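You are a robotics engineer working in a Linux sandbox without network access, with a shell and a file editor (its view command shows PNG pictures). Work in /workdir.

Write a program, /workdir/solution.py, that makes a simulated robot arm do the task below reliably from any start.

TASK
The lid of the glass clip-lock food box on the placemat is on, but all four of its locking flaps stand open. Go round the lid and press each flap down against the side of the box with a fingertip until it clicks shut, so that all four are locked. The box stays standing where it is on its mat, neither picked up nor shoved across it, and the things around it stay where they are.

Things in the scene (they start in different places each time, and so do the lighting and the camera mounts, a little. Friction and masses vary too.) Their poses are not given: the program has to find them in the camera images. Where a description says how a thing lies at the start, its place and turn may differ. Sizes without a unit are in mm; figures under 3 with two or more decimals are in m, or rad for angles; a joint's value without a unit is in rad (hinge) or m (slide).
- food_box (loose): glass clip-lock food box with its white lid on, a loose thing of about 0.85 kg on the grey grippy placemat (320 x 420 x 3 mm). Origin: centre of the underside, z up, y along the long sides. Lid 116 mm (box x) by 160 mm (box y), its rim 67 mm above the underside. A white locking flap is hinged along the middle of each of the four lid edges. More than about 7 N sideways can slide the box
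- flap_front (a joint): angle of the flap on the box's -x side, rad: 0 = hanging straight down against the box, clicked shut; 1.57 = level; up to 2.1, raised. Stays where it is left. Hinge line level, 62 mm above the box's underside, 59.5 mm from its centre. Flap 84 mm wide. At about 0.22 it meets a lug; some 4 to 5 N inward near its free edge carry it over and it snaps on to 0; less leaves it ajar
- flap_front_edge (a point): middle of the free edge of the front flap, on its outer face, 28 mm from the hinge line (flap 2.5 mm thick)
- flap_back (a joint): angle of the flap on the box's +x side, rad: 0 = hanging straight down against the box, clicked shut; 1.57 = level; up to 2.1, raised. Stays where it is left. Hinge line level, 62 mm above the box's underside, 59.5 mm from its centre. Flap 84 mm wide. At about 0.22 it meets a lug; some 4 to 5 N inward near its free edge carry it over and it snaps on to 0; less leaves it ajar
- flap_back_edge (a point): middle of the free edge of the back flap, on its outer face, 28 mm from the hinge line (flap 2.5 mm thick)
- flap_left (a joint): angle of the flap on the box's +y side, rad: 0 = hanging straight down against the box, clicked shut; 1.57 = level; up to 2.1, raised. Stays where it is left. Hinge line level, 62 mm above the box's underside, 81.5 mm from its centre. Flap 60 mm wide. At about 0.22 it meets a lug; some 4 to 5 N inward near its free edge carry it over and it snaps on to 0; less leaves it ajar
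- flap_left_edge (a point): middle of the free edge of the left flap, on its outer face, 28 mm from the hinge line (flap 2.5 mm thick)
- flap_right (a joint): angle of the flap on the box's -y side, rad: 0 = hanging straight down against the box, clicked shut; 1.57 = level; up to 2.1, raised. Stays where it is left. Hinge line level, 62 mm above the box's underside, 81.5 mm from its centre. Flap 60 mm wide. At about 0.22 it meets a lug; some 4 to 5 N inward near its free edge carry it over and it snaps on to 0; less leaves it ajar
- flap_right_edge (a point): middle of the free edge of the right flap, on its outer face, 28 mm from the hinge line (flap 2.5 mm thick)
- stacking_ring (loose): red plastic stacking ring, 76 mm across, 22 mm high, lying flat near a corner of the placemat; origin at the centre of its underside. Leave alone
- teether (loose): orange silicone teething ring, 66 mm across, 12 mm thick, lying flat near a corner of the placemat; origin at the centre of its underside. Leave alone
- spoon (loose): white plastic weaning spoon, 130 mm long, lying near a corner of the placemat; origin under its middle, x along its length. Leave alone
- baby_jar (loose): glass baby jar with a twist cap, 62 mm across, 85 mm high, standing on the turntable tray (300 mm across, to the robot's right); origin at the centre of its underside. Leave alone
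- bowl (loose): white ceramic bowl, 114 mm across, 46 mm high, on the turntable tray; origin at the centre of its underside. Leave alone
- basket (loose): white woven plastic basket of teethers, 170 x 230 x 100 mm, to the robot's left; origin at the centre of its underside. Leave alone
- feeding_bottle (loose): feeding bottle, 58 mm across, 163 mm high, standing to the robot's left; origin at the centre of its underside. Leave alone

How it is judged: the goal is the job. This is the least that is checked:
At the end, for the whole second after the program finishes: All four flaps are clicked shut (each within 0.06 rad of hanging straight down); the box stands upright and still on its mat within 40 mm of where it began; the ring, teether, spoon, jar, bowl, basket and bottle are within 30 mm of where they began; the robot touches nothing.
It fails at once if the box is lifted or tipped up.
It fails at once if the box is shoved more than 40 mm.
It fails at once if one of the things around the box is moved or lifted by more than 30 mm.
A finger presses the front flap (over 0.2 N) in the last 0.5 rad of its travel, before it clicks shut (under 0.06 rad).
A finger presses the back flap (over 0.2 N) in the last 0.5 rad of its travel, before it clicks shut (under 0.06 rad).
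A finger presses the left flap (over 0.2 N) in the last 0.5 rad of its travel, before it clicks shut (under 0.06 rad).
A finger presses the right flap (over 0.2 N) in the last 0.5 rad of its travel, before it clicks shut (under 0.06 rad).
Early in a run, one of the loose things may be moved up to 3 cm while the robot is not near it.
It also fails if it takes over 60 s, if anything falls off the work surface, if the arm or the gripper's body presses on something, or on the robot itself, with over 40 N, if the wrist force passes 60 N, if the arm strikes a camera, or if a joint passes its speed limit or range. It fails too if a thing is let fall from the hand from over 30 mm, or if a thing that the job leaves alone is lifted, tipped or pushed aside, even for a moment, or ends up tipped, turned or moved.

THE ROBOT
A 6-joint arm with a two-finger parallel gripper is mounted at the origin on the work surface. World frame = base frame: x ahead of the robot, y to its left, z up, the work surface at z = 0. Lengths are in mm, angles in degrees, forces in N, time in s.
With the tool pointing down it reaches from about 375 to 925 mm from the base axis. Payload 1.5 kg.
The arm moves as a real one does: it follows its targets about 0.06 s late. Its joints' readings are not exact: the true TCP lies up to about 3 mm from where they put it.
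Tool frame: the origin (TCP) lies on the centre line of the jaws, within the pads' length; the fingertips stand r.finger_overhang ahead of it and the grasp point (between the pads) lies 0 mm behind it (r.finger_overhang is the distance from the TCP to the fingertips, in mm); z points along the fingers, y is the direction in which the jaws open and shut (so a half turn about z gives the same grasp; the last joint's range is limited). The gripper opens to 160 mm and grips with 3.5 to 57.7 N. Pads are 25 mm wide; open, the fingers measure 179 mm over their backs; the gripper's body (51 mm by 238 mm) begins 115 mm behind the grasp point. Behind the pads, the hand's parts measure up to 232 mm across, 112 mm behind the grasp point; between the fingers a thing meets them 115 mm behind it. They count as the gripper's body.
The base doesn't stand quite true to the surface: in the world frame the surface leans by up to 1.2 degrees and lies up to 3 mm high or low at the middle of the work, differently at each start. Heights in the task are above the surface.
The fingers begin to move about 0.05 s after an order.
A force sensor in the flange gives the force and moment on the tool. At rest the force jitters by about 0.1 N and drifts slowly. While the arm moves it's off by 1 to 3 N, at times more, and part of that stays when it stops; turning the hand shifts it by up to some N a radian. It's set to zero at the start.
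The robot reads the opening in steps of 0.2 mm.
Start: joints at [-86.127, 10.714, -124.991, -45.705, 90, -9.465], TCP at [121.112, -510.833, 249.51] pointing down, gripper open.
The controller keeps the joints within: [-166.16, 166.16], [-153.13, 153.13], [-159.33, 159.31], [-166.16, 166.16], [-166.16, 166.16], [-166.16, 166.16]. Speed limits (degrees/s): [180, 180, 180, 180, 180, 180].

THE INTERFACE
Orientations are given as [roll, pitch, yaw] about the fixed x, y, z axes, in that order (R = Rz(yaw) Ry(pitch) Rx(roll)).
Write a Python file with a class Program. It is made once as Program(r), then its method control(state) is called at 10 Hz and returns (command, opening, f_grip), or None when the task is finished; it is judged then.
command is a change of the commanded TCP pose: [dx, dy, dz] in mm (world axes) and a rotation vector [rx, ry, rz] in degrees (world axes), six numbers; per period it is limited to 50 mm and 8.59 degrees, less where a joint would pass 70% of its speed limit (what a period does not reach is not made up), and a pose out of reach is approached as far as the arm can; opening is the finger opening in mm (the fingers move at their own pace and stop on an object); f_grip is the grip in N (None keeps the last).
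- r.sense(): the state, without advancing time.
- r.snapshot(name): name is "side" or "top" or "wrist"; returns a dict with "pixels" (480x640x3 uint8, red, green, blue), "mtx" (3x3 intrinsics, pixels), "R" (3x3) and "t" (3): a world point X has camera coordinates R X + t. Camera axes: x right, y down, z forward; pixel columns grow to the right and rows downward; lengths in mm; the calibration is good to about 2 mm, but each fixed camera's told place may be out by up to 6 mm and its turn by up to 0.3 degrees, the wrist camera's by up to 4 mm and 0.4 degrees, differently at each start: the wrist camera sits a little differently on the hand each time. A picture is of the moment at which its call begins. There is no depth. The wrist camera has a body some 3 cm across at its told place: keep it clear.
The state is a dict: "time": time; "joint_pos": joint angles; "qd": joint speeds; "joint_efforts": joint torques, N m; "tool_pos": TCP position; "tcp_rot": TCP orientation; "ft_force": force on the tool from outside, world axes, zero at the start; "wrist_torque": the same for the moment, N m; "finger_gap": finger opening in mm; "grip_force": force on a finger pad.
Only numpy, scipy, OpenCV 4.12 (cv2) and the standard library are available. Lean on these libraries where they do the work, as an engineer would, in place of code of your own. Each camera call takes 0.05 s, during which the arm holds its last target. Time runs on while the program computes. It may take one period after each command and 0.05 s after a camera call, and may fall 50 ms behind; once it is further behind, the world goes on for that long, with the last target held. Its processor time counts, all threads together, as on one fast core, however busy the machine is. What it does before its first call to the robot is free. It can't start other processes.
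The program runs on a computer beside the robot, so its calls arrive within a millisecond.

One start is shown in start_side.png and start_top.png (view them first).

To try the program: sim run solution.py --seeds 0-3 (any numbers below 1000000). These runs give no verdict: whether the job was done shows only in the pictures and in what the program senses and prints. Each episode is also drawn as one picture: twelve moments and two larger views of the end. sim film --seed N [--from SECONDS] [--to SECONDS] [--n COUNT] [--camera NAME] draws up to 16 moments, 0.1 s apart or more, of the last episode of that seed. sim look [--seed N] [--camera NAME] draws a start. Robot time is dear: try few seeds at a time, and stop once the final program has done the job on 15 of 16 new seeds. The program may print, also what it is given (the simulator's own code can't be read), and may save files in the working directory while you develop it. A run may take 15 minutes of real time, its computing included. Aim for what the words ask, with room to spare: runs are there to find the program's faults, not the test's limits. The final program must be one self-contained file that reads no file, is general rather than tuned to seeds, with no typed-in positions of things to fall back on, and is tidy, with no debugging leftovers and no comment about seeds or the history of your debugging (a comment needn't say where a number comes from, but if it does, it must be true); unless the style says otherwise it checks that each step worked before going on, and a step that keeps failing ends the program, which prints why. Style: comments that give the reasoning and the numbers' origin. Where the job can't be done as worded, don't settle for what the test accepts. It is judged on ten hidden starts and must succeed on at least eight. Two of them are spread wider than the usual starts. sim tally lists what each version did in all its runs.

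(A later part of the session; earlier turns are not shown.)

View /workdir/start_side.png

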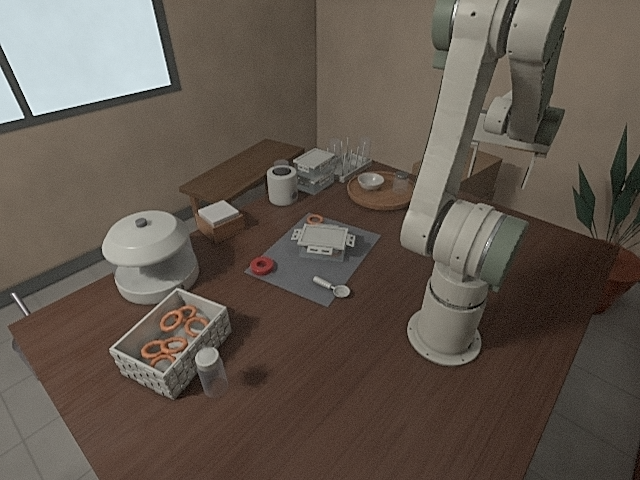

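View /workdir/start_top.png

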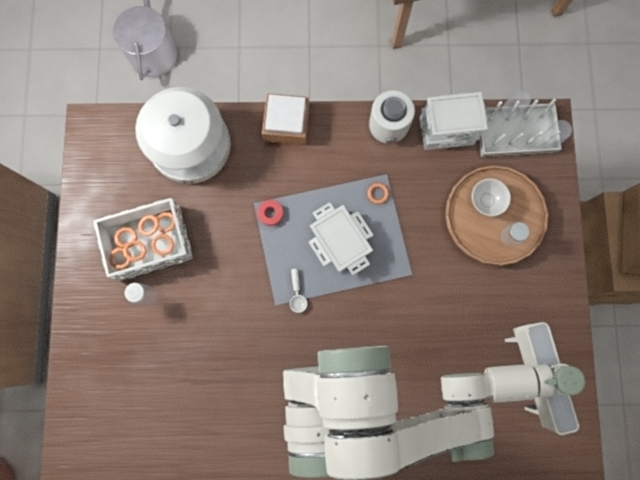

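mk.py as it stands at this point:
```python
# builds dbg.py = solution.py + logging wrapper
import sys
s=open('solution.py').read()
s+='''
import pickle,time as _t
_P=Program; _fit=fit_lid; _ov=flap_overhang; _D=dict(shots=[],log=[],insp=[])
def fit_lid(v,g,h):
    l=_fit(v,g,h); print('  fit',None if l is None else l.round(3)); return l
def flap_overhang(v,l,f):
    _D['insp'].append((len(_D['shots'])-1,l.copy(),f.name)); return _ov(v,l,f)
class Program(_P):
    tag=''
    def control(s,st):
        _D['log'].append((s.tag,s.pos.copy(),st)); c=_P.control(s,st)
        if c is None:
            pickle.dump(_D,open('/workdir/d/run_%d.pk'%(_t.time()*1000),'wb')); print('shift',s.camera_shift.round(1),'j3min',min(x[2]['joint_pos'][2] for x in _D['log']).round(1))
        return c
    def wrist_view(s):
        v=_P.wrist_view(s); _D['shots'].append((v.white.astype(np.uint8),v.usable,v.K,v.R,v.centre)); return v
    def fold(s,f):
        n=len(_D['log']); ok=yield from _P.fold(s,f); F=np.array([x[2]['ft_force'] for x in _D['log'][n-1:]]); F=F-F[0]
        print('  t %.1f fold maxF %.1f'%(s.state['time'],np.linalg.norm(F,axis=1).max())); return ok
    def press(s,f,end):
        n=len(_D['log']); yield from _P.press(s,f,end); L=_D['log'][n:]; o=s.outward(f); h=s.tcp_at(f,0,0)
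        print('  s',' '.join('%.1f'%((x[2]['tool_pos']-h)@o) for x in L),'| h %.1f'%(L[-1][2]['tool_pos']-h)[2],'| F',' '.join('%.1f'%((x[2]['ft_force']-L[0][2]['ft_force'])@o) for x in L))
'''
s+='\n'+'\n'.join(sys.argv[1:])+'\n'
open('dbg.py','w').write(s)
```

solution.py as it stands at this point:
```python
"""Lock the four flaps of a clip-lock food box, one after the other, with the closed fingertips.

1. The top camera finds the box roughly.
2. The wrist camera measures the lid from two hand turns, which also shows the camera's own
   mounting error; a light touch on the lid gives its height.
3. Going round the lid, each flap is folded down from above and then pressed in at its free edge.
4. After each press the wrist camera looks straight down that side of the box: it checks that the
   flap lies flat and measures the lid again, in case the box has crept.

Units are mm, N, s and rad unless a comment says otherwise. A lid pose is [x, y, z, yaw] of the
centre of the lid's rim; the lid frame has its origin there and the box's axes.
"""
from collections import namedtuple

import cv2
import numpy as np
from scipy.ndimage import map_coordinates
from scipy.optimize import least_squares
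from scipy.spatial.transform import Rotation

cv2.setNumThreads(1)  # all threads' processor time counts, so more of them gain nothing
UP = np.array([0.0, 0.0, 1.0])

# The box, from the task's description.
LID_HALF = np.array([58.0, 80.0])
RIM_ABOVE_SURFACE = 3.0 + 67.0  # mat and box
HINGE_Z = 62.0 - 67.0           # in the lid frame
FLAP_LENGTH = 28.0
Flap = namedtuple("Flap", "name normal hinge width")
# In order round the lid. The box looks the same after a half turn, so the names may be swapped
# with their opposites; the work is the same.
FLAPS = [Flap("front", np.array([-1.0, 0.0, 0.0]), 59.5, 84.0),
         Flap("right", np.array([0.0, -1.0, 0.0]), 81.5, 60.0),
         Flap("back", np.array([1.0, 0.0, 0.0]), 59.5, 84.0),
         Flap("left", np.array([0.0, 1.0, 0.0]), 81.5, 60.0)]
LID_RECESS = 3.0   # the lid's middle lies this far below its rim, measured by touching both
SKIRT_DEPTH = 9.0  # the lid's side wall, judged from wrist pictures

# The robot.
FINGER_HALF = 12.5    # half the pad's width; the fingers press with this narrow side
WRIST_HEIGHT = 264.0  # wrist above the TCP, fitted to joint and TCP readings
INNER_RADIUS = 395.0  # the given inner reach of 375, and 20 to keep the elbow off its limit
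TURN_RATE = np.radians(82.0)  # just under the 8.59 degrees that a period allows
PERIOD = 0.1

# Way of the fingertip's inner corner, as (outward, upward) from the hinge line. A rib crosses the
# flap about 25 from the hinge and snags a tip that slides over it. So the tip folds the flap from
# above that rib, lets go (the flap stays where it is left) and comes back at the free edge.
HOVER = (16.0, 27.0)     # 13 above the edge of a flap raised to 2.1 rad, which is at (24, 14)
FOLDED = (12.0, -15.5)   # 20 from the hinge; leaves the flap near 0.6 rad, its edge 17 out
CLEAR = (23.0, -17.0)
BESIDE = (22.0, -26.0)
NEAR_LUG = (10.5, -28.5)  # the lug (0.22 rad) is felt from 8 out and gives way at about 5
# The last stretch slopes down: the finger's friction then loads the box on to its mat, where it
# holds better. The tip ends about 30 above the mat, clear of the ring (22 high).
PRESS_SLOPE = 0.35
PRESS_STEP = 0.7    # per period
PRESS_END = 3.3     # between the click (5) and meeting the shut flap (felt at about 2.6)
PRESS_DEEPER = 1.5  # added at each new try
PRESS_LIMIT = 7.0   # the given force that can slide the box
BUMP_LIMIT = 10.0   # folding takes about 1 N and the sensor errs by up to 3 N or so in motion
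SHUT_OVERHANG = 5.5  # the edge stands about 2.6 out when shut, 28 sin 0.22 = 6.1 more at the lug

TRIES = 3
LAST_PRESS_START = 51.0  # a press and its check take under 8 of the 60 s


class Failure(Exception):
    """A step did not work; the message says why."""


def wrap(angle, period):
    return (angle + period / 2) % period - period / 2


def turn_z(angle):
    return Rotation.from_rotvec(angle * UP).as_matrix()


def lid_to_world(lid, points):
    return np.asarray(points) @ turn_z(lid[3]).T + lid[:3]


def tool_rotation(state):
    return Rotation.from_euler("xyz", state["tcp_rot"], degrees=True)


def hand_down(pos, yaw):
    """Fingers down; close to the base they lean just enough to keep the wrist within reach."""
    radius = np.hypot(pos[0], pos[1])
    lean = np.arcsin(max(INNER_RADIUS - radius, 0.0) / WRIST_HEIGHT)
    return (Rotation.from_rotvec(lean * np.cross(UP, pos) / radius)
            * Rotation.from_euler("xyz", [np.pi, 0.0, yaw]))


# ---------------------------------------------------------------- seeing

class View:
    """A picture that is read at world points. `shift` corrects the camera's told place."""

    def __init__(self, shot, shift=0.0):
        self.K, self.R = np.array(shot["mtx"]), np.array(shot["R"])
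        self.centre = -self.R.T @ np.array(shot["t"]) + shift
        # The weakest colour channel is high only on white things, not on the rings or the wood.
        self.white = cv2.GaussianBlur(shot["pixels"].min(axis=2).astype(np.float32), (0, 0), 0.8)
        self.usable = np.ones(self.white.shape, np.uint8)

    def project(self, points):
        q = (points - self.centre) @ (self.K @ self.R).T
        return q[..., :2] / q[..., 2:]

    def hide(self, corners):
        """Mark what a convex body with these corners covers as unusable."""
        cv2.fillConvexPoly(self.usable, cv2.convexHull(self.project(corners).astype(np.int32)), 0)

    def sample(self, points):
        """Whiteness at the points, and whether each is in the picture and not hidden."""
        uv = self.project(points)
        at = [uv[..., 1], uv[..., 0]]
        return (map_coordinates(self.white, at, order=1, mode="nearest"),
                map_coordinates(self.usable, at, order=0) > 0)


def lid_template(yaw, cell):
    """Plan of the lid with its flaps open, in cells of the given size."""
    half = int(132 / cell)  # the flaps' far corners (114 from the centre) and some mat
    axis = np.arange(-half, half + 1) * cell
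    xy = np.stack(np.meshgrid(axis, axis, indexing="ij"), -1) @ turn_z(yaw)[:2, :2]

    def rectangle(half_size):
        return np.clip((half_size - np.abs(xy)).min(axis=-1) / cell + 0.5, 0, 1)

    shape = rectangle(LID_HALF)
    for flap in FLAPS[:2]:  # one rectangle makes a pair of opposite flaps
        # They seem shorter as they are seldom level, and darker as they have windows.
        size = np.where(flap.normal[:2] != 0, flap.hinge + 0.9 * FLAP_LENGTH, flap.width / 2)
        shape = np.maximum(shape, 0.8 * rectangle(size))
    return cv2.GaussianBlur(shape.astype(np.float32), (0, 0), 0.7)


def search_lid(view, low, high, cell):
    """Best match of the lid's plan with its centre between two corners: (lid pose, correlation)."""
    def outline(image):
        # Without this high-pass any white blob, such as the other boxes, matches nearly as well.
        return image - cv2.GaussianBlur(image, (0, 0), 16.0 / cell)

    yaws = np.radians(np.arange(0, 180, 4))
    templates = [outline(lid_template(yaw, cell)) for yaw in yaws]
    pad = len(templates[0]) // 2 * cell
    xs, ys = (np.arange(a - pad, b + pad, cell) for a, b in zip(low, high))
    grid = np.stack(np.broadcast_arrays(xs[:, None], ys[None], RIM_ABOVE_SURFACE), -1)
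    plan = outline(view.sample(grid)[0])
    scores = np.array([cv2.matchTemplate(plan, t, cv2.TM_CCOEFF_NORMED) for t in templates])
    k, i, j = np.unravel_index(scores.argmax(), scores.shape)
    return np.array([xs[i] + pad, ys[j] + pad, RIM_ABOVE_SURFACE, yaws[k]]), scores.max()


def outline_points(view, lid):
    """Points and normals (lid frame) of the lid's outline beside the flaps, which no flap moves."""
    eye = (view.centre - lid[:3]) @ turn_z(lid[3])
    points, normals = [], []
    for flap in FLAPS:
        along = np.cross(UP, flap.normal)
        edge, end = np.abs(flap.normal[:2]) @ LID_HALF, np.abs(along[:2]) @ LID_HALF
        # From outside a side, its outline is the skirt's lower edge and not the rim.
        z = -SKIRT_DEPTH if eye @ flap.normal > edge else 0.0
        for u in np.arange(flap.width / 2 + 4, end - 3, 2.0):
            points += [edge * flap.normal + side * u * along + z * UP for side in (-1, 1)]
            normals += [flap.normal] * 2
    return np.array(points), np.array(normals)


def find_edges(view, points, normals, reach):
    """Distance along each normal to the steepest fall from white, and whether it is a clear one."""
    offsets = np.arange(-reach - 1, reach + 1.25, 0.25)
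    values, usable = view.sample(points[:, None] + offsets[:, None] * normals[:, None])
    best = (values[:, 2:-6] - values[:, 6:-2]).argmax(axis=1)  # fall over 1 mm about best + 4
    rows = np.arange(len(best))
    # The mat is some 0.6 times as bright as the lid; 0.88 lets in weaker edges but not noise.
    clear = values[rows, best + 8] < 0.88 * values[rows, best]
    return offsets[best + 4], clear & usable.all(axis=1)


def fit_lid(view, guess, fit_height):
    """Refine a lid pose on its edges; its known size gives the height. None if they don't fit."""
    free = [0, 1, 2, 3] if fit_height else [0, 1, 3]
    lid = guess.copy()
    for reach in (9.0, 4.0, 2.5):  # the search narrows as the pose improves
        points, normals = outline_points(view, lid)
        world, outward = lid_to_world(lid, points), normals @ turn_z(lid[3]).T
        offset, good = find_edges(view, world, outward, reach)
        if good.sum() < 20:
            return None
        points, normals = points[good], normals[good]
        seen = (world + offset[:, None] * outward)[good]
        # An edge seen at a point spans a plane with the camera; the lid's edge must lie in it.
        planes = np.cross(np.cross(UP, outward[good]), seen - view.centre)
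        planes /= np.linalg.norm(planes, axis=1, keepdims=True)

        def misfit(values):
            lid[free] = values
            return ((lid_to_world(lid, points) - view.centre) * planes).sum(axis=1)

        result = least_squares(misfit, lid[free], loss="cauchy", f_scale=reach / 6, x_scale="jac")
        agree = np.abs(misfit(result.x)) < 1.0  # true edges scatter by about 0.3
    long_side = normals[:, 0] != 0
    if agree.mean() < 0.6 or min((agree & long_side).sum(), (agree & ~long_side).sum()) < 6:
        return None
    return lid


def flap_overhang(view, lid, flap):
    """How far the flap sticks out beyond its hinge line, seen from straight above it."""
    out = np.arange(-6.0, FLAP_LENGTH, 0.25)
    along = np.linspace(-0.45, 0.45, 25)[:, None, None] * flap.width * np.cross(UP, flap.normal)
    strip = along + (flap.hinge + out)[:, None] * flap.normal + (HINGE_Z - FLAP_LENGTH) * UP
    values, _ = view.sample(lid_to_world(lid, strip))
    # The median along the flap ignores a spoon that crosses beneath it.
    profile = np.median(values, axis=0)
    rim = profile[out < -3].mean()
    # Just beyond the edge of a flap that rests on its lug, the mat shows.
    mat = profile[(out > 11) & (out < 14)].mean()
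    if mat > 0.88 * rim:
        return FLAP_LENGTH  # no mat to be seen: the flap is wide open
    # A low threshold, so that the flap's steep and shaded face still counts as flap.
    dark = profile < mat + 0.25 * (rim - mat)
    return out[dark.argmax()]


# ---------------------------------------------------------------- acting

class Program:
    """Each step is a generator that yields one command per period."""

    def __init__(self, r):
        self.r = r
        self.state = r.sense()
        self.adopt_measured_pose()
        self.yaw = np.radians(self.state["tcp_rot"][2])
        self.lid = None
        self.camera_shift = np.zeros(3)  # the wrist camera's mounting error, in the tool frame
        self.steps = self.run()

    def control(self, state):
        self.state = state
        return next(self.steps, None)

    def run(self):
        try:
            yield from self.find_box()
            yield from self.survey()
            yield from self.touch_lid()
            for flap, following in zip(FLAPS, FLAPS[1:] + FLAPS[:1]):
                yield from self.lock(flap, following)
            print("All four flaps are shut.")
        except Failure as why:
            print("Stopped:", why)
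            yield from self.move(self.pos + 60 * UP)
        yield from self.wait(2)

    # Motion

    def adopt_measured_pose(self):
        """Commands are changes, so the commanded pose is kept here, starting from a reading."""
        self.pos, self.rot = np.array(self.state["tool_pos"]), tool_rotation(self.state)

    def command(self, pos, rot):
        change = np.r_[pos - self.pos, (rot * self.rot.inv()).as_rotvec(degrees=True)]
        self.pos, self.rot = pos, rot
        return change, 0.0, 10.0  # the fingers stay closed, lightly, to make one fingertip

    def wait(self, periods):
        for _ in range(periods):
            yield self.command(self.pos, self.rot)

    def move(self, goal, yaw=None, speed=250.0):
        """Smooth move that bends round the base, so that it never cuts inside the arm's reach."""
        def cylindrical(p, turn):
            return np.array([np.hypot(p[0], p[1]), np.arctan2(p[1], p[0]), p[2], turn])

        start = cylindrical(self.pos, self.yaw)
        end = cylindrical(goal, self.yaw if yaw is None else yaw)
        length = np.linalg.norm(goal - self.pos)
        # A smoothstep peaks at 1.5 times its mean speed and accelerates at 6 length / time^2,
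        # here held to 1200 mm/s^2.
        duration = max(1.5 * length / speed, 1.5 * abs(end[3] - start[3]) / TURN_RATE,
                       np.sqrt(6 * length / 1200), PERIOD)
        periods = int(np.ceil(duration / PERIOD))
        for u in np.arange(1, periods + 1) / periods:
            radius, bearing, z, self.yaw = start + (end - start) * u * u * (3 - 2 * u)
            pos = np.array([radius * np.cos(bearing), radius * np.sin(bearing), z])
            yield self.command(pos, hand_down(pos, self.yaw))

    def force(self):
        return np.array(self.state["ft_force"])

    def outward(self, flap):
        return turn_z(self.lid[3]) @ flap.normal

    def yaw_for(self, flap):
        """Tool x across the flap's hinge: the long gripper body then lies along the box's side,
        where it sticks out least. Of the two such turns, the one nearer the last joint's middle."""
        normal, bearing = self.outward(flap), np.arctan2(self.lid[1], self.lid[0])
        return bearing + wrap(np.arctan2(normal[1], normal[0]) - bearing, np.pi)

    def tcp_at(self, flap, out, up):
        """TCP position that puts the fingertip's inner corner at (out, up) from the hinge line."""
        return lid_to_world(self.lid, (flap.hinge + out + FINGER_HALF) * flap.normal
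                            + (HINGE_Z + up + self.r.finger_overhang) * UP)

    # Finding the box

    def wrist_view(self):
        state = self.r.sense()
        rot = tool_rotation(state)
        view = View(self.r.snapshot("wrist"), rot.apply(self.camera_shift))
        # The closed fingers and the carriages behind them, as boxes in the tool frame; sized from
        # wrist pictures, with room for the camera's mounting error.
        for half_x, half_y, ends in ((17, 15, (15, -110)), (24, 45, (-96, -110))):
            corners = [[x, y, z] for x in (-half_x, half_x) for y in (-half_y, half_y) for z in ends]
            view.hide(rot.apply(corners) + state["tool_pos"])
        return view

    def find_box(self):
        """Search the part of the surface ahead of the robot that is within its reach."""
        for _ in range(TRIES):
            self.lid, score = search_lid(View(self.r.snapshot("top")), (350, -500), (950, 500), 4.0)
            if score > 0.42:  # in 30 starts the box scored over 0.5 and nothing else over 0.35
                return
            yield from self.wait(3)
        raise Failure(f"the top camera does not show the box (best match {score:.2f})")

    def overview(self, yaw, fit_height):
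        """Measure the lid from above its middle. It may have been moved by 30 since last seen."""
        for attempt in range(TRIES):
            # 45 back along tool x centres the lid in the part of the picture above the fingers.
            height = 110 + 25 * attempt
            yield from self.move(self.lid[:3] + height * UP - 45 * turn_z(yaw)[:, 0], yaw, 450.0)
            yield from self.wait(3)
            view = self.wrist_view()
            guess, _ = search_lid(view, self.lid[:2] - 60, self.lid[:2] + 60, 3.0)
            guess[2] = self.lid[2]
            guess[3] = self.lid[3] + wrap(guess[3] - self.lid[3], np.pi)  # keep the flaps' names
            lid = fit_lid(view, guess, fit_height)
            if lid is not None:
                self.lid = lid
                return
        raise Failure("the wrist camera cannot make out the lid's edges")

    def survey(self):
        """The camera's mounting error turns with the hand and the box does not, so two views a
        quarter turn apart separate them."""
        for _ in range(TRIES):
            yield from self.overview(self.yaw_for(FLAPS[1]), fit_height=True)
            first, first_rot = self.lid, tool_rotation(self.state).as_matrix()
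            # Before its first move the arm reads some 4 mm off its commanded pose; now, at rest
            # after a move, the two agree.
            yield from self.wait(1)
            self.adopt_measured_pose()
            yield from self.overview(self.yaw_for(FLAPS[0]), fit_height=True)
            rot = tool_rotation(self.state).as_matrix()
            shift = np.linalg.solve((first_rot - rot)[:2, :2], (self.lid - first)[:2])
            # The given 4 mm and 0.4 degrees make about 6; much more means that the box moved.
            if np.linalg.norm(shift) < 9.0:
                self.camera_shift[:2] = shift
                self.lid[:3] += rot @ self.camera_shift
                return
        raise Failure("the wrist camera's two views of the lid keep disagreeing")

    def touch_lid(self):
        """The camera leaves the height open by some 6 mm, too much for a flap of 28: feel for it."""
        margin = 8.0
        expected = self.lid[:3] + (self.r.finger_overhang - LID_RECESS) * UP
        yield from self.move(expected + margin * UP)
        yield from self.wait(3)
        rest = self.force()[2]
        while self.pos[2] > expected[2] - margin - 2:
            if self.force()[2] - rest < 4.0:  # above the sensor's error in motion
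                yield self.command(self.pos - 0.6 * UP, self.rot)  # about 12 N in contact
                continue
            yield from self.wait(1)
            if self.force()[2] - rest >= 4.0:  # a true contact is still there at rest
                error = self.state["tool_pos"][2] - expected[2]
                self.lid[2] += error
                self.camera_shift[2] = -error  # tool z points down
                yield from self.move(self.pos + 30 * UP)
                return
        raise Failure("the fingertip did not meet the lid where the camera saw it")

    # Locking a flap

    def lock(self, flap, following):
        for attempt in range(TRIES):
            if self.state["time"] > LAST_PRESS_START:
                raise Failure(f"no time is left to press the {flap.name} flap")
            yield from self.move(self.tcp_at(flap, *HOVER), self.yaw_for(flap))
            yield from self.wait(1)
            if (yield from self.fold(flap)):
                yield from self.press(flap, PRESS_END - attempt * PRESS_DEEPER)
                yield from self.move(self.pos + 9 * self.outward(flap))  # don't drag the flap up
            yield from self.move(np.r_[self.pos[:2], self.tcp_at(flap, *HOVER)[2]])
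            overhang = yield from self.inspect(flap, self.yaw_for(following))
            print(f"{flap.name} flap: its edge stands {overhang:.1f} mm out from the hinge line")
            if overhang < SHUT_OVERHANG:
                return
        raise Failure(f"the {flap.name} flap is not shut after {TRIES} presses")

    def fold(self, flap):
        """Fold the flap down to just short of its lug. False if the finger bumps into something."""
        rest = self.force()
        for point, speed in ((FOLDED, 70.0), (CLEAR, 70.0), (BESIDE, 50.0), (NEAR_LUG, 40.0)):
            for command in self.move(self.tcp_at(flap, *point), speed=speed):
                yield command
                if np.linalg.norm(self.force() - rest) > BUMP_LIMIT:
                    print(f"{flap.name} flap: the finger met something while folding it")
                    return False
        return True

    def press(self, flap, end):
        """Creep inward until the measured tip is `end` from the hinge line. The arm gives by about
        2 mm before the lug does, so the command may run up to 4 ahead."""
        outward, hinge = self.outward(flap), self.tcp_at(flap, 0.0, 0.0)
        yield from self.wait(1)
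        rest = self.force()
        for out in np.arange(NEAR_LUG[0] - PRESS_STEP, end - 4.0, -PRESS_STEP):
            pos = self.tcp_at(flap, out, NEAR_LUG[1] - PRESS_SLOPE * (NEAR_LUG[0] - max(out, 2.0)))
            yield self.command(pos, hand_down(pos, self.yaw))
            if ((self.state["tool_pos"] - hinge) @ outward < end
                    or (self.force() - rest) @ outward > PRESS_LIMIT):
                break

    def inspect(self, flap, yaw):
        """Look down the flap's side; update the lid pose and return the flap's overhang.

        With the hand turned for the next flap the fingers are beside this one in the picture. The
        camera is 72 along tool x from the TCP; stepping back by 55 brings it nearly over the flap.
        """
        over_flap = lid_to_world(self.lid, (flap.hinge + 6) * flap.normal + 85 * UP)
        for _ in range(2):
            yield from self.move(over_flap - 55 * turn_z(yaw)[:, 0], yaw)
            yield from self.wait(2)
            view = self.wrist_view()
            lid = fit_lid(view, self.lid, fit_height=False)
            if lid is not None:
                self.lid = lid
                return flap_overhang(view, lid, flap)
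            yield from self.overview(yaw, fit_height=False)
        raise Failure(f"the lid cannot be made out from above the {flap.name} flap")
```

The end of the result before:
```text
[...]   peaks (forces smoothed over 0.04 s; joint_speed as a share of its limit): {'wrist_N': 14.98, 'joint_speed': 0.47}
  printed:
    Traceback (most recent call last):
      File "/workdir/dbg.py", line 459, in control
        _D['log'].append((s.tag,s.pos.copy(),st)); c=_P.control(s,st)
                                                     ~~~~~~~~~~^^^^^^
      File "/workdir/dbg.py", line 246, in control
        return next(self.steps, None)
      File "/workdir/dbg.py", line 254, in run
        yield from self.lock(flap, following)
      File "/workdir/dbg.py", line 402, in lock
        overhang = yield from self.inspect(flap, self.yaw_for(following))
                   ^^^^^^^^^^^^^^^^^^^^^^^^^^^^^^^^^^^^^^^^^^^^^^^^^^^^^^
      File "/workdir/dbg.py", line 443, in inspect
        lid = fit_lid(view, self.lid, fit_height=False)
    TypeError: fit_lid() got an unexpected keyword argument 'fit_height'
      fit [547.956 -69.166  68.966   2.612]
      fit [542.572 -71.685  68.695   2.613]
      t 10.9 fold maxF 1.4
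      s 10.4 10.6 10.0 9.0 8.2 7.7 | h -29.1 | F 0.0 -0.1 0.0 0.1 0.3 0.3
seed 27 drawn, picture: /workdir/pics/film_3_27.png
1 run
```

```bash
cd /workdir; sed -i 's/def fit_lid(v,g,h):/def fit_lid(v,g,fit_height):/; s/_fit(v,g,h)/_fit(v,g,fit_height)/' mk.py; python3 mk.py "PRESS_END=7.8" "PRESS_DEEPER=4.5" "LAST_PRESS_START=52"; sim run dbg.py --seeds 27
cat > show.py <<'E'
import sys,pickle,glob
from solution import *
rows=[]
for fn in sorted(glob.glob('d/run_*.pk'))[-int(sys.argv[1]):]:
    D=pickle.load(open(fn,'rb')); row=[]
    for i,l,name in D['insp']:
        v=View.__new__(View); w,v.usable,v.K,v.R,v.centre=D['shots'][i]; v.white=w.astype(np.float32)
        f=[x for x in FLAPS if x.name==name][0]; a=np.cross(UP,f.normal)
        out=np.arange(-12,28,.25); u=np.arange(-60,60,.5)
        P=u[:,None,None]*a+(f.hinge+out)[:,None]*f.normal-33*UP
        im,us=v.sample(lid_to_world(l,P)); pr=np.median(im[np.abs(u)<.45*f.width],0)
        im=cv2.cvtColor(im.astype(np.uint8),cv2.COLOR_GRAY2BGR); im[~us,0]=255
        cv2.polylines(im,[np.c_[np.arange(len(pr)),240-pr].astype(np.int32)],False,(0,0,255))
        o=flap_overhang(v,l,f); im[:20,48]=(0,255,0); im[-20:,min(int((o+12)*4),159)]=(0,255,255)
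        cv2.putText(im,'%.1f'%o,(100,20),0,.6,(0,255,255)); row.append(im)
    rows+=row
n=12; rows+=[rows[0]*0]*(-len(rows)%n)
cv2.imwrite('m.png',np.vstack([np.hstack(rows[i:i+n]) for i in range(0,len(rows),n)]))
E
python3 show.py 1
```

View /workdir/m.png

```text
seed 27: ran (43.41 s, 0.11 s of it while the program computed)
  peaks (forces smoothed over 0.04 s; joint_speed as a share of its limit): {'wrist_N': 15.35, 'joint_speed': 0.48}
  printed:
      fit [547.982 -69.152  69.045   2.612]
      fit [542.558 -71.697  68.666   2.613]
      t 10.9 fold maxF 1.5
      s 10.4 10.5 10.0 9.0 8.2 7.7 | h -29.1 | F 0.0 0.5 0.1 0.1 0.4 0.8
      fit [543.779 -67.389  70.362   2.62 ]
    front flap: its edge stands 4.2 mm out from the hinge line
      t 17.7 fold maxF 1.9
      s 10.2 10.2 9.7 8.9 8.1 7.3 | h -29.3 | F 0.0 0.2 0.5 -0.1 0.2 0.2
      fit [544.124 -68.3    70.362   2.611]
    right flap: its edge stands 9.0 mm out from the hinge line
      t 25.1 fold maxF 1.7
      s 10.1 10.2 9.6 8.9 8.1 7.5 7.0 6.4 5.8 4.4 3.2 | h -31.0 | F 0.0 -0.1 -0.1 0.1 -0.2 -0.1 0.4 0.6 0.9 -0.3 -0.9
      fit [544.118 -68.296  70.362   2.612]
    right flap: its edge stands 4.0 mm out from the hinge line
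      t 32.0 fold maxF 2.0
      s 10.0 10.0 9.4 8.7 8.0 7.3 | h -29.5 | F 0.0 0.2 0.2 0.1 0.2 0.6
      fit [544.037 -67.764  70.362   2.608]
    back flap: its edge stands -1.8 mm out from the hinge line
      t 38.5 fold maxF 1.5
      s 10.2 10.2 9.6 8.9 8.2 7.4 | h -29.5 | F 0.0 0.2 0.3 0.3 0.2 0.4
      fit [543.667 -67.066  70.362   2.613]
    left flap: its edge stands -1.5 mm out from the hinge line
    All four flaps are shut.
    shift [-0.8 -4.2 -1.7] j3min -143.8
seed 27 drawn, picture: /workdir/pics/film_4_27.png
1 run
```

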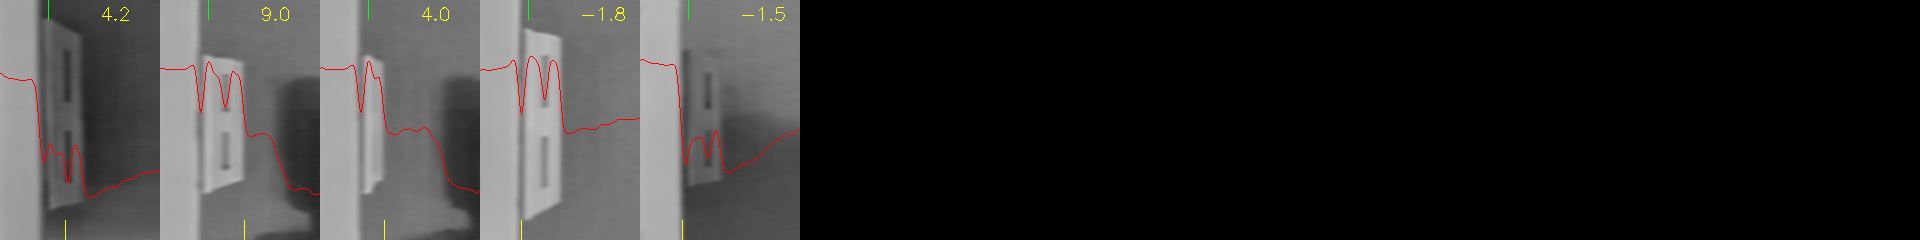

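```bash
cd /workdir; python3 - <<'E'
s=open('solution.py').read()
a=s.index('def flap_overhang'); b=s.index('# ---------------------------------------------------------------- acting')
s=s[:a]+'''def flap_overhang(view, lid, flap):
    """How far a nearly shut flap sticks out beyond its hinge line, seen from straight above it."""
    out = np.arange(-5.0, 13.0, 0.25)

    def falls(along):
        """Relative fall in whiteness over 1.5 mm at each out[3:-3]. Relative, as a shaded flap can
        be darker than the lit mat; a median along the side, as the spoon may cross beneath."""
        strip = (along[:, None, None] * np.cross(UP, flap.normal)
                 + (flap.hinge + out)[:, None] * flap.normal + (HINGE_Z - FLAP_LENGTH) * UP)
        values = np.log(view.sample(lid_to_world(lid, strip))[0] + 1)
        return np.median(values[:, :-6] - values[:, 6:], axis=0)

    # The edges of shadows and of the mat run on past the flap's ends; the flap's edge does not.
    beyond = flap.width / 2 + np.arange(4.0, 14.0)
    other = np.maximum(np.maximum(falls(beyond), falls(-beyond)), 0.0)
    edges, _ = find_peaks(falls(np.linspace(-0.45, 0.45, 25) * flap.width) - other, height=0.12)
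    return out[3 + edges[-1]] if len(edges) else 0.0


'''+s[b:]
s=s.replace("from scipy.spatial","from scipy.signal import find_peaks\nfrom scipy.spatial")
s=s.replace("SHUT_OVERHANG = 5.5  # the edge stands about 2.6 out when shut, 28 sin 0.22 = 6.1 more at the lug",
"CLICK_DEPTH = 5.0   # a tip that got nearer the hinge line than this has carried the flap over\nSHUT_OVERHANG = 6.0  # in pictures the edge stands about 3.5 out when shut and 8.5 at the lug")
a=s.index('    def lock('); b=s.index('    def fold(')
s=s[:a]+'''    def lock(self, flap, following):
        for attempt in range(TRIES):
            if self.state["time"] > LAST_PRESS_START:
                raise Failure(f"no time is left to press the {flap.name} flap")
            yield from self.move(self.tcp_at(flap, *HOVER), self.yaw_for(flap))
            yield from self.wait(1)
            folded = yield from self.fold(flap)
            if folded:
                yield from self.press(flap, PRESS_END - attempt * PRESS_DEEPER)
            pressed_to = np.array(self.state["tool_pos"])
            yield from self.move(self.pos + 9 * self.outward(flap))  # so as not to drag the flap up
            yield from self.move(np.r_[self.pos[:2], self.tcp_at(flap, *HOVER)[2]])
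            overhang = yield from self.inspect(flap, self.yaw_for(following))
            # Measured from where the box is now, so a box that slid away does not pass for a click.
            depth = (pressed_to - self.tcp_at(flap, 0.0, 0.0)) @ self.outward(flap)
            print(f"{flap.name} flap: pressed to {depth:.1f} mm, edge seen at {overhang:.1f} mm")
            # A stray edge on the mat can pass for the flap's, so the picture may ask for a second,
            # deeper press, but does not overrule that one.
            if folded and depth < CLICK_DEPTH and (overhang < SHUT_OVERHANG or attempt > 0):
                return
        raise Failure(f"the {flap.name} flap is not shut after {TRIES} presses")

'''+s[b:]
open('solution.py','w').write(s)
E
python3 show.py 1; cp m.png m0.png; python3 mk.py; sim run dbg.py --seeds 27,29,4,26 ; python3 show.py 5
```

View /workdir/m.png

```text
seed 27: ran (38.01 s, 0.16 s of it while the program computed)
  peaks (forces smoothed over 0.04 s; joint_speed as a share of its limit): {'wrist_N': 14.98, 'joint_speed': 0.48}
  printed:
      fit [547.956 -69.166  68.966   2.612]
      fit [542.572 -71.685  68.695   2.613]
      t 10.9 fold maxF 1.4
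      s 10.4 10.6 10.0 9.0 8.2 7.7 7.2 6.6 6.0 5.1 3.9 2.7 | h -31.1 | F 0.0 -0.1 0.0 0.1 0.3 0.3 0.7 1.2 1.6 1.2 0.1 0.1
      fit [543.922 -67.281  70.364   2.62 ]
    front flap: pressed to 2.9 mm, edge seen at 3.0 mm
      t 18.4 fold maxF 2.4
      s 10.2 10.2 9.7 8.9 8.1 7.3 6.7 6.2 5.6 4.9 3.6 2.5 | h -31.2 | F 0.0 0.2 0.2 0.3 0.2 0.1 0.4 1.0 1.4 1.7 0.4 0.2
      fit [544.091 -68.257  70.364   2.612]
    right flap: pressed to 3.3 mm, edge seen at 3.8 mm
      t 25.4 fold maxF 1.9
      s 9.9 10.0 9.4 8.7 8.0 7.3 6.7 6.0 5.3 4.5 3.7 2.9 | h -30.9 | F 0.0 0.3 0.2 -0.3 -0.1 -0.2 0.6 1.1 1.6 0.9 0.4 0.3
      fit [544.073 -67.742  70.364   2.609]
    back flap: pressed to 2.6 mm, edge seen at 3.0 mm
      t 32.5 fold maxF 2.3
      s 10.2 10.2 9.6 8.9 8.1 7.4 6.8 6.3 5.7 4.9 3.7 2.9 | h -31.0 | F 0.0 0.2 -0.1 -0.2 0.1 0.0 0.5 1.1 1.4 1.0 0.2 0.3
      fit [543.599 -67.124  70.364   2.613]
    left flap: pressed to 3.1 mm, edge seen at 3.5 mm
    All four flaps are shut.
    shift [-0.8 -4.2 -1.7] j3min -143.8
seed 29: ran (38.77 s, 0.12 s of it while the program computed)
  peaks (forces smoothed over 0.04 s; joint_speed as a share of its limit): {'wrist_N': 16.54, 'joint_speed': 0.48}
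  printed:
      fit [554.184   2.35   70.586   1.051]
      fit [5.56206e+02 1.30000e-02 7.12580e+01 1.05100e+00]
      t 11.4 fold maxF 1.4
      s 10.1 10.1 9.5 8.7 8.0 7.4 6.8 6.2 5.4 4.2 3.3 2.7 | h -31.0 | F 0.0 0.5 0.0 -0.1 0.3 0.2 0.6 1.0 1.1 0.2 -0.1 0.0
      fit [556.573   2.058  68.825   1.058]
    front flap: pressed to 2.6 mm, edge seen at 3.0 mm
      t 18.8 fold maxF 1.7
      s 10.3 10.4 9.8 8.8 8.0 7.4 6.9 6.3 5.7 4.8 3.4 2.6 | h -31.1 | F 0.0 -0.2 -0.1 -0.1 0.1 0.3 0.7 1.1 1.4 0.8 0.3 0.2
      fit [555.45    1.928  68.825   1.051]
    right flap: pressed to 3.6 mm, edge seen at 3.8 mm
      t 26.2 fold maxF 1.7
      s 10.3 10.4 9.9 9.1 8.4 7.6 7.0 6.5 5.9 5.2 3.7 2.6 | h -31.3 | F 0.0 0.3 0.4 0.2 0.3 0.1 0.4 0.9 1.8 1.1 0.0 -0.1
      fit [557.165   1.653  68.825   1.048]
    back flap: pressed to 2.0 mm, edge seen at 2.5 mm
      t 33.2 fold maxF 1.6
      s 10.0 10.1 9.6 8.8 8.1 7.5 6.9 6.2 5.4 4.5 3.7 3.1 | h -31.0 | F 0.0 0.4 0.2 -0.1 0.2 0.7 0.8 1.1 0.9 0.8 0.2 0.7
      fit [556.628   2.734  68.825   1.051]
    left flap: pressed to 2.1 mm, edge seen at 2.5 mm
    All four flaps are shut.
    shift [ 2.  -0.9  2.4] j3min -144.3
seed 4: ran (37.76 s, 0.11 s of it while the program computed)
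  peaks (forces smoothed over 0.04 s; joint_speed as a share of its limit): {'wrist_N': 13.34, 'joint_speed': 0.48}
  printed:
      fit [ 5.14351e+02 -1.47940e+01  6.77180e+01  2.09000e-01]
      fit [ 5.15724e+02 -1.44730e+01  6.81500e+01  2.09000e-01]
      t 10.5 fold maxF 1.9
      s 10.2 10.2 9.5 8.6 7.8 7.2 6.6 6.0 5.3 4.5 3.6 2.9 | h -30.9 | F 0.0 0.4 0.4 0.3 0.1 0.4 0.8 1.2 1.4 0.8 0.5 -0.2
      fit [ 5.15236e+02 -1.37030e+01  7.11220e+01  2.12000e-01]
    front flap: pressed to 3.3 mm, edge seen at 3.2 mm
      t 17.9 fold maxF 1.7
      s 10.1 10.2 9.6 8.8 8.1 7.5 6.9 6.3 5.6 4.2 3.2 | h -31.0 | F 0.0 0.0 0.4 0.4 0.5 0.8 1.0 1.3 1.4 0.3 0.1
      fit [ 5.14553e+02 -1.37230e+01  7.11220e+01  2.10000e-01]
    right flap: pressed to 3.3 mm, edge seen at 3.5 mm
      t 25.2 fold maxF 2.3
      s 10.3 10.5 9.9 9.0 8.3 7.7 7.2 6.6 6.0 5.1 3.6 2.6 | h -31.4 | F 0.0 0.0 0.2 0.2 0.1 0.5 0.8 1.4 1.6 1.7 0.2 -0.3
      fit [ 5.15206e+02 -1.45810e+01  7.11220e+01  2.10000e-01]
    back flap: pressed to 2.1 mm, edge seen at 2.5 mm
      t 32.2 fold maxF 1.9
      s 10.2 10.3 9.6 8.9 8.2 7.5 6.9 6.4 5.7 4.7 3.5 2.8 | h -31.0 | F 0.0 0.4 0.2 0.0 0.3 0.4 0.6 0.9 1.0 1.0 -0.1 0.0
      fit [ 5.15839e+02 -1.40840e+01  7.11220e+01  2.10000e-01]
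    left flap: pressed to 2.5 mm, edge seen at 3.0 mm
    All four flaps are shut.
    shift [-0.7 -0.7 -3. ] j3min -150.7
seed 26: ran (38.06 s, 0.11 s of it while the program computed)
  peaks (forces smoothed over 0.04 s; joint_speed as a share of its limit): {'wrist_N': 13.07, 'joint_speed': 0.47}
  printed:
      fit [534.291   3.666  66.872   2.323]
      fit [534.768   8.415  66.602   2.323]
      t 11.0 fold maxF 1.5
      s 10.3 10.4 9.9 9.1 8.4 7.8 7.1 6.6 6.0 5.0 3.4 2.6 | h -31.3 | F 0.0 0.2 0.1 0.8 0.6 0.7 1.0 1.3 1.5 1.3 0.0 -0.0
      fit [536.853   5.804  65.803   2.321]
    front flap: pressed to 2.7 mm, edge seen at 3.2 mm
      t 18.4 fold maxF 2.5
      s 10.4 10.5 9.9 9.1 8.4 7.7 7.1 6.5 6.0 5.3 4.1 2.6 | h -31.3 | F 0.0 0.1 -0.0 0.5 0.3 0.3 0.4 1.0 1.1 1.2 0.5 -0.1
      fit [536.959   5.553  65.803   2.325]
    right flap: pressed to 2.7 mm, edge seen at 3.0 mm
      t 25.5 fold maxF 2.1
      s 10.0 10.1 9.5 8.7 8.0 7.3 6.7 6.1 5.4 4.6 3.6 2.8 | h -31.0 | F 0.0 0.2 -0.0 0.2 0.4 0.4 0.7 1.3 1.1 1.2 0.4 0.1
      fit [537.057   5.254  65.803   2.325]
    back flap: pressed to 3.1 mm, edge seen at 3.2 mm
      t 32.5 fold maxF 1.9
      s 10.0 10.0 9.4 8.7 7.9 7.3 6.6 6.1 5.4 4.5 3.5 2.7 | h -31.0 | F 0.0 -0.1 -0.4 -0.3 -0.3 0.0 0.2 0.5 0.8 0.6 -0.6 -0.6
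      fit [537.61    6.003  65.803   2.324]
    left flap: pressed to 3.6 mm, edge seen at 4.0 mm
    All four flaps are shut.
    shift [3.4 0.2 0.8] j3min -146.4
seed 4 drawn, picture: /workdir/pics/film_8_4.png
seed 26 drawn, picture: /workdir/pics/film_8_26.png
seed 27 drawn, picture: /workdir/pics/film_8_27.png
seed 29 drawn, picture: /workdir/pics/film_8_29.png
4 run
```

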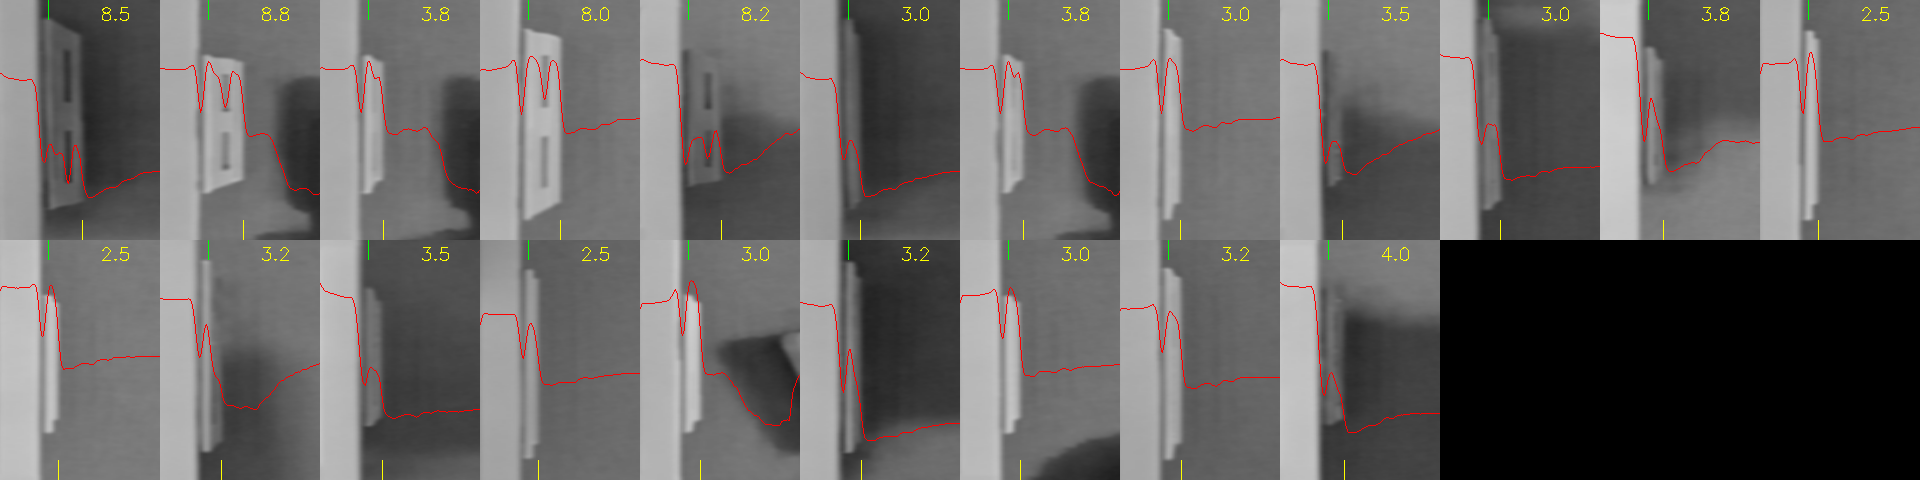

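```bash
cd /workdir; cat > t3.py <<'E'
from solution import *
import pickle
sh=pickle.load(open('d/ex1.pk','rb'))
ims=[]
vs=[View(sh[i][1]) for i in (0,1)]
for i,(x0,y0) in enumerate([(120,60),(80,110)]):
    ims.append(cv2.resize(sh[i][1]['pixels'][y0:y0+200,x0:x0+320,::-1],None,fx=3,fy=3,interpolation=cv2.INTER_CUBIC))
cv2.imwrite('m.png',np.hstack(ims))
E
python3 t3.py
```

View /workdir/m.png

View /workdir/pics/film_8_4.png

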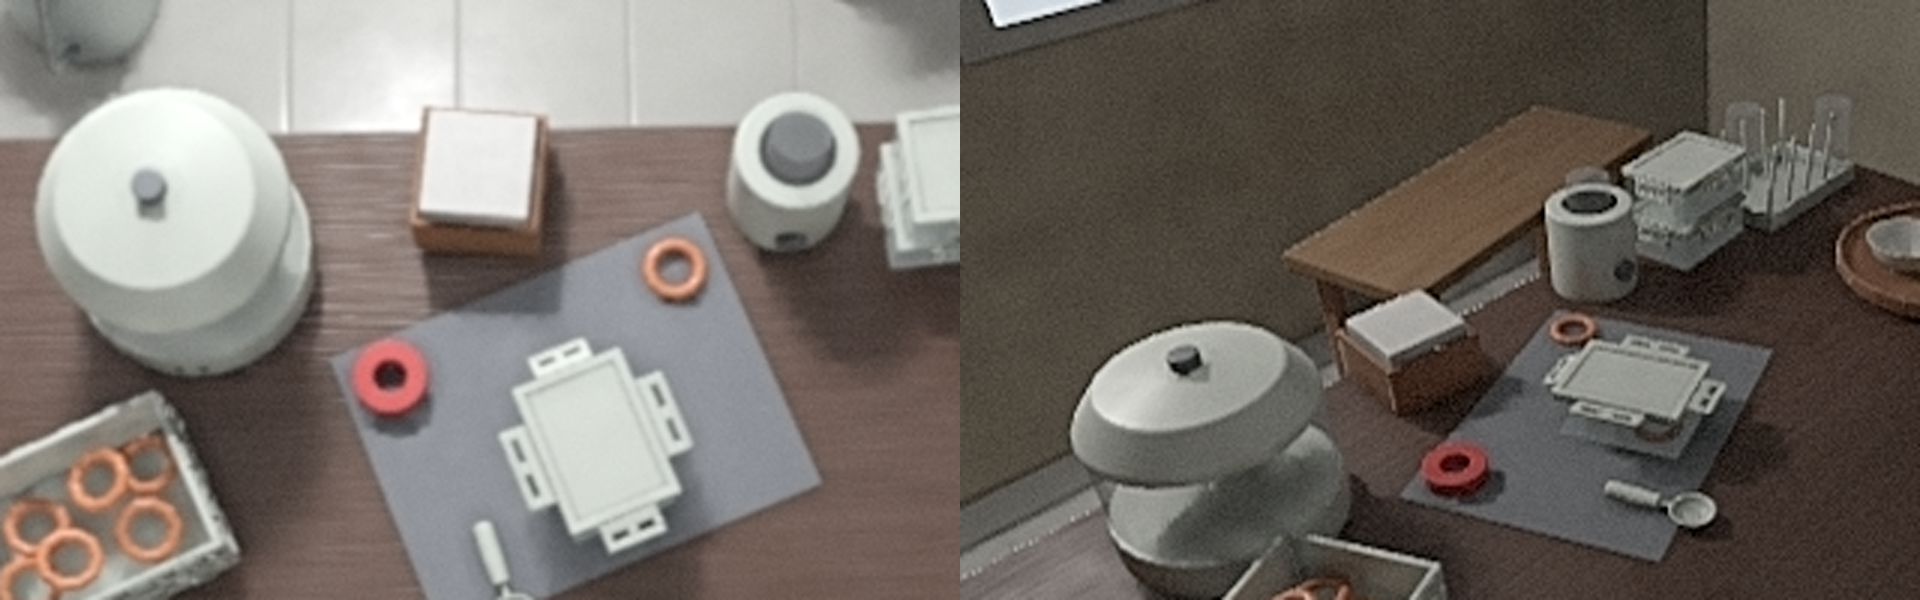

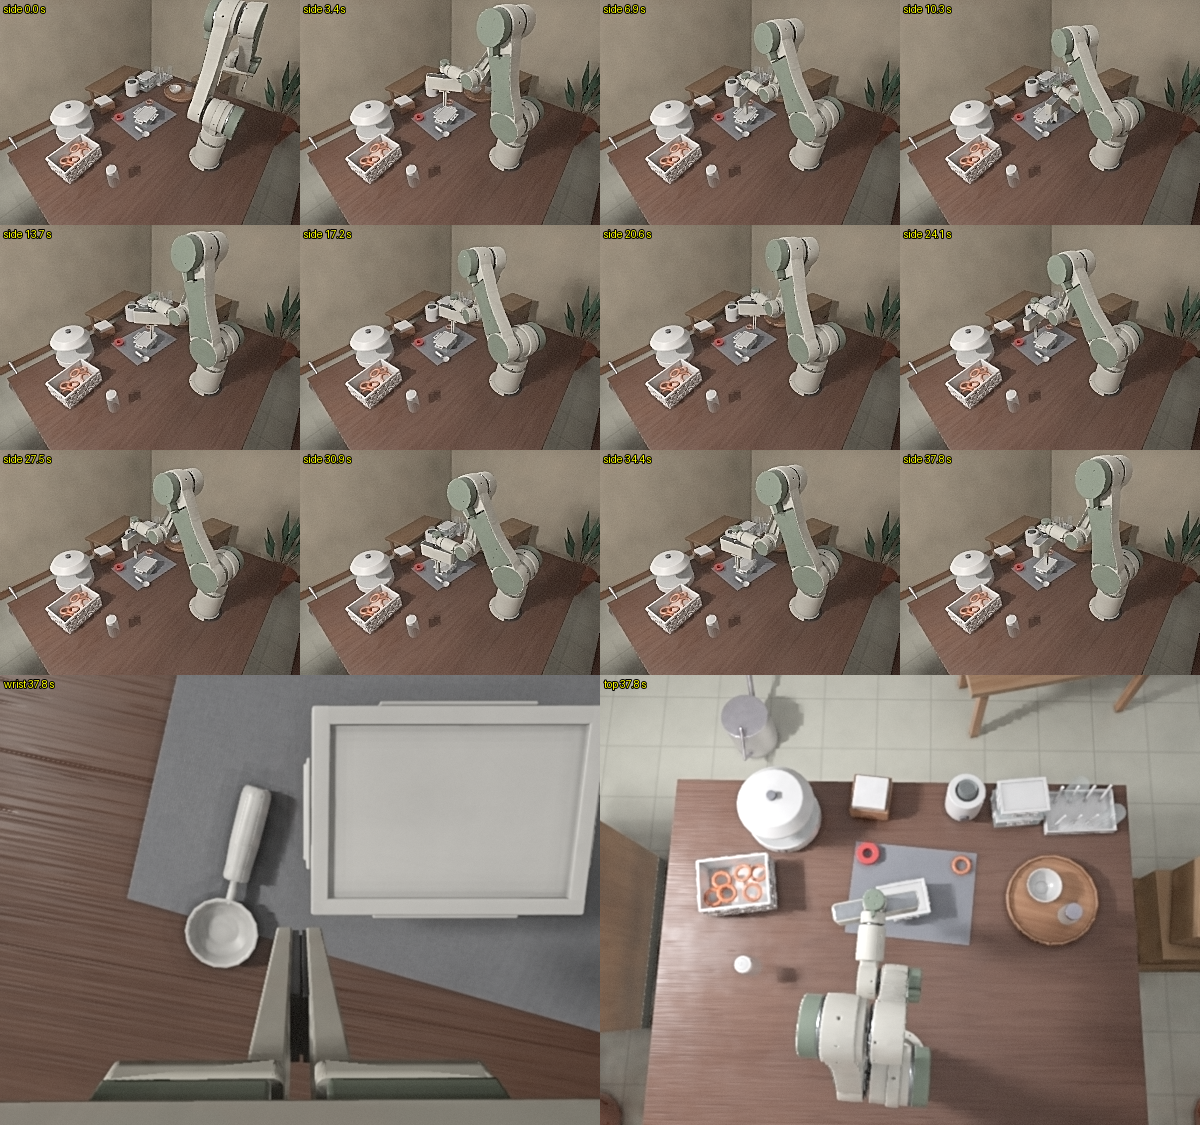

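```bash
cd /workdir; cat >> t3.py <<'E'
def tri(a,b):
    uv=[np.array(a)/3+(120,60),(np.array(b)-(960,0))/3+(80,110)]
    return least_squares(lambda X:np.r_[vs[0].project(X)-uv[0],vs[1].project(X)-uv[1]],[700,0,100.]).x.round()
k=tri((148,185),(1183,355));print('knob',k,'warmer top',tri((797,148),(1588,200)),'bottle',tri((800,143),(1587,175)),'tissue',tri((478,165),(1405,323)))
def onz(p,z):
    v=vs[0];r=v.R.T@np.linalg.inv(v.K)@[*(np.array(p)/3+(120,60)),1];return v.centre+r*(z-v.centre[2])/r[2]
for z in(160,180,200,220): print(z,np.linalg.norm(onz((37,210),z)-onz((293,210),z))/2,(onz((37,210),z)+onz((293,210),z))/2)
class R:
    finger_overhang=11
def clear(x,y,yaw,C,rad,top):
    p=Program.__new__(Program);p.r=R;p.lid=np.array([x,y,70,yaw]);p.yaw=p.yaw_for(FLAPS[0]);p.pos=p.lid[:3]+40*UP;p.rot=hand_down(p.pos,p.yaw);m=1e9
    B=np.array([[a,b,-112] for a in(-26,26) for b in np.linspace(-119,119,9)]+[[88,0,-172]])
    for f,g in zip(FLAPS,FLAPS[1:]+FLAPS[:1]):
        y2=p.yaw_for(g)
        for goal,yw in[(p.tcp_at(f,*HOVER),p.yaw_for(f)),(p.tcp_at(f,*BESIDE),None),(p.tcp_at(f,12,27),None),(lid_to_world(p.lid,(f.hinge+6)*f.normal+85*UP)-55*turn_z(y2)[:,0],y2)]:
            for _ in p.move(goal,yw):
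                W=p.rot.apply(B)+p.pos
                m=min(m,np.maximum(np.linalg.norm(W[:,:2]-C,axis=1)-rad,W[:,2]-top).min())
    return m
for xy in[(602,128),(600,170),(630,160)]: print(xy,min(clear(*xy,a,k[:2],122,k[2]-25) for a in np.arange(0,3.14,.26)))
for xy in[(594,-192),(630,-170)]: print(xy,min(clear(*xy,a,tri((797,148),(1588,200))[:2],62,190) for a in np.arange(0,3.14,.26)))
E
python3 t3.py
```

```text
knob [802. 405. 220.] warmer top [ 862. -209.  130.] bottle [ 852. -206.  171.] tissue [869. 109.  81.]
160 123.6139503070486 [802.29200614 407.72745114 160.        ]
180 122.12844942123722 [795.07627466 402.72246832 180.        ]
200 120.64294853542596 [787.86054317 397.7174855  200.        ]
220 119.15744764961458 [780.64481169 392.71250267 220.        ]
(602, 128) 27.0
(600, 170) 2.634333942370276
(630, 160) -7.887476232094656
(594, -192) 21.536014423749393
(630, -170) -11.809025379244112
```

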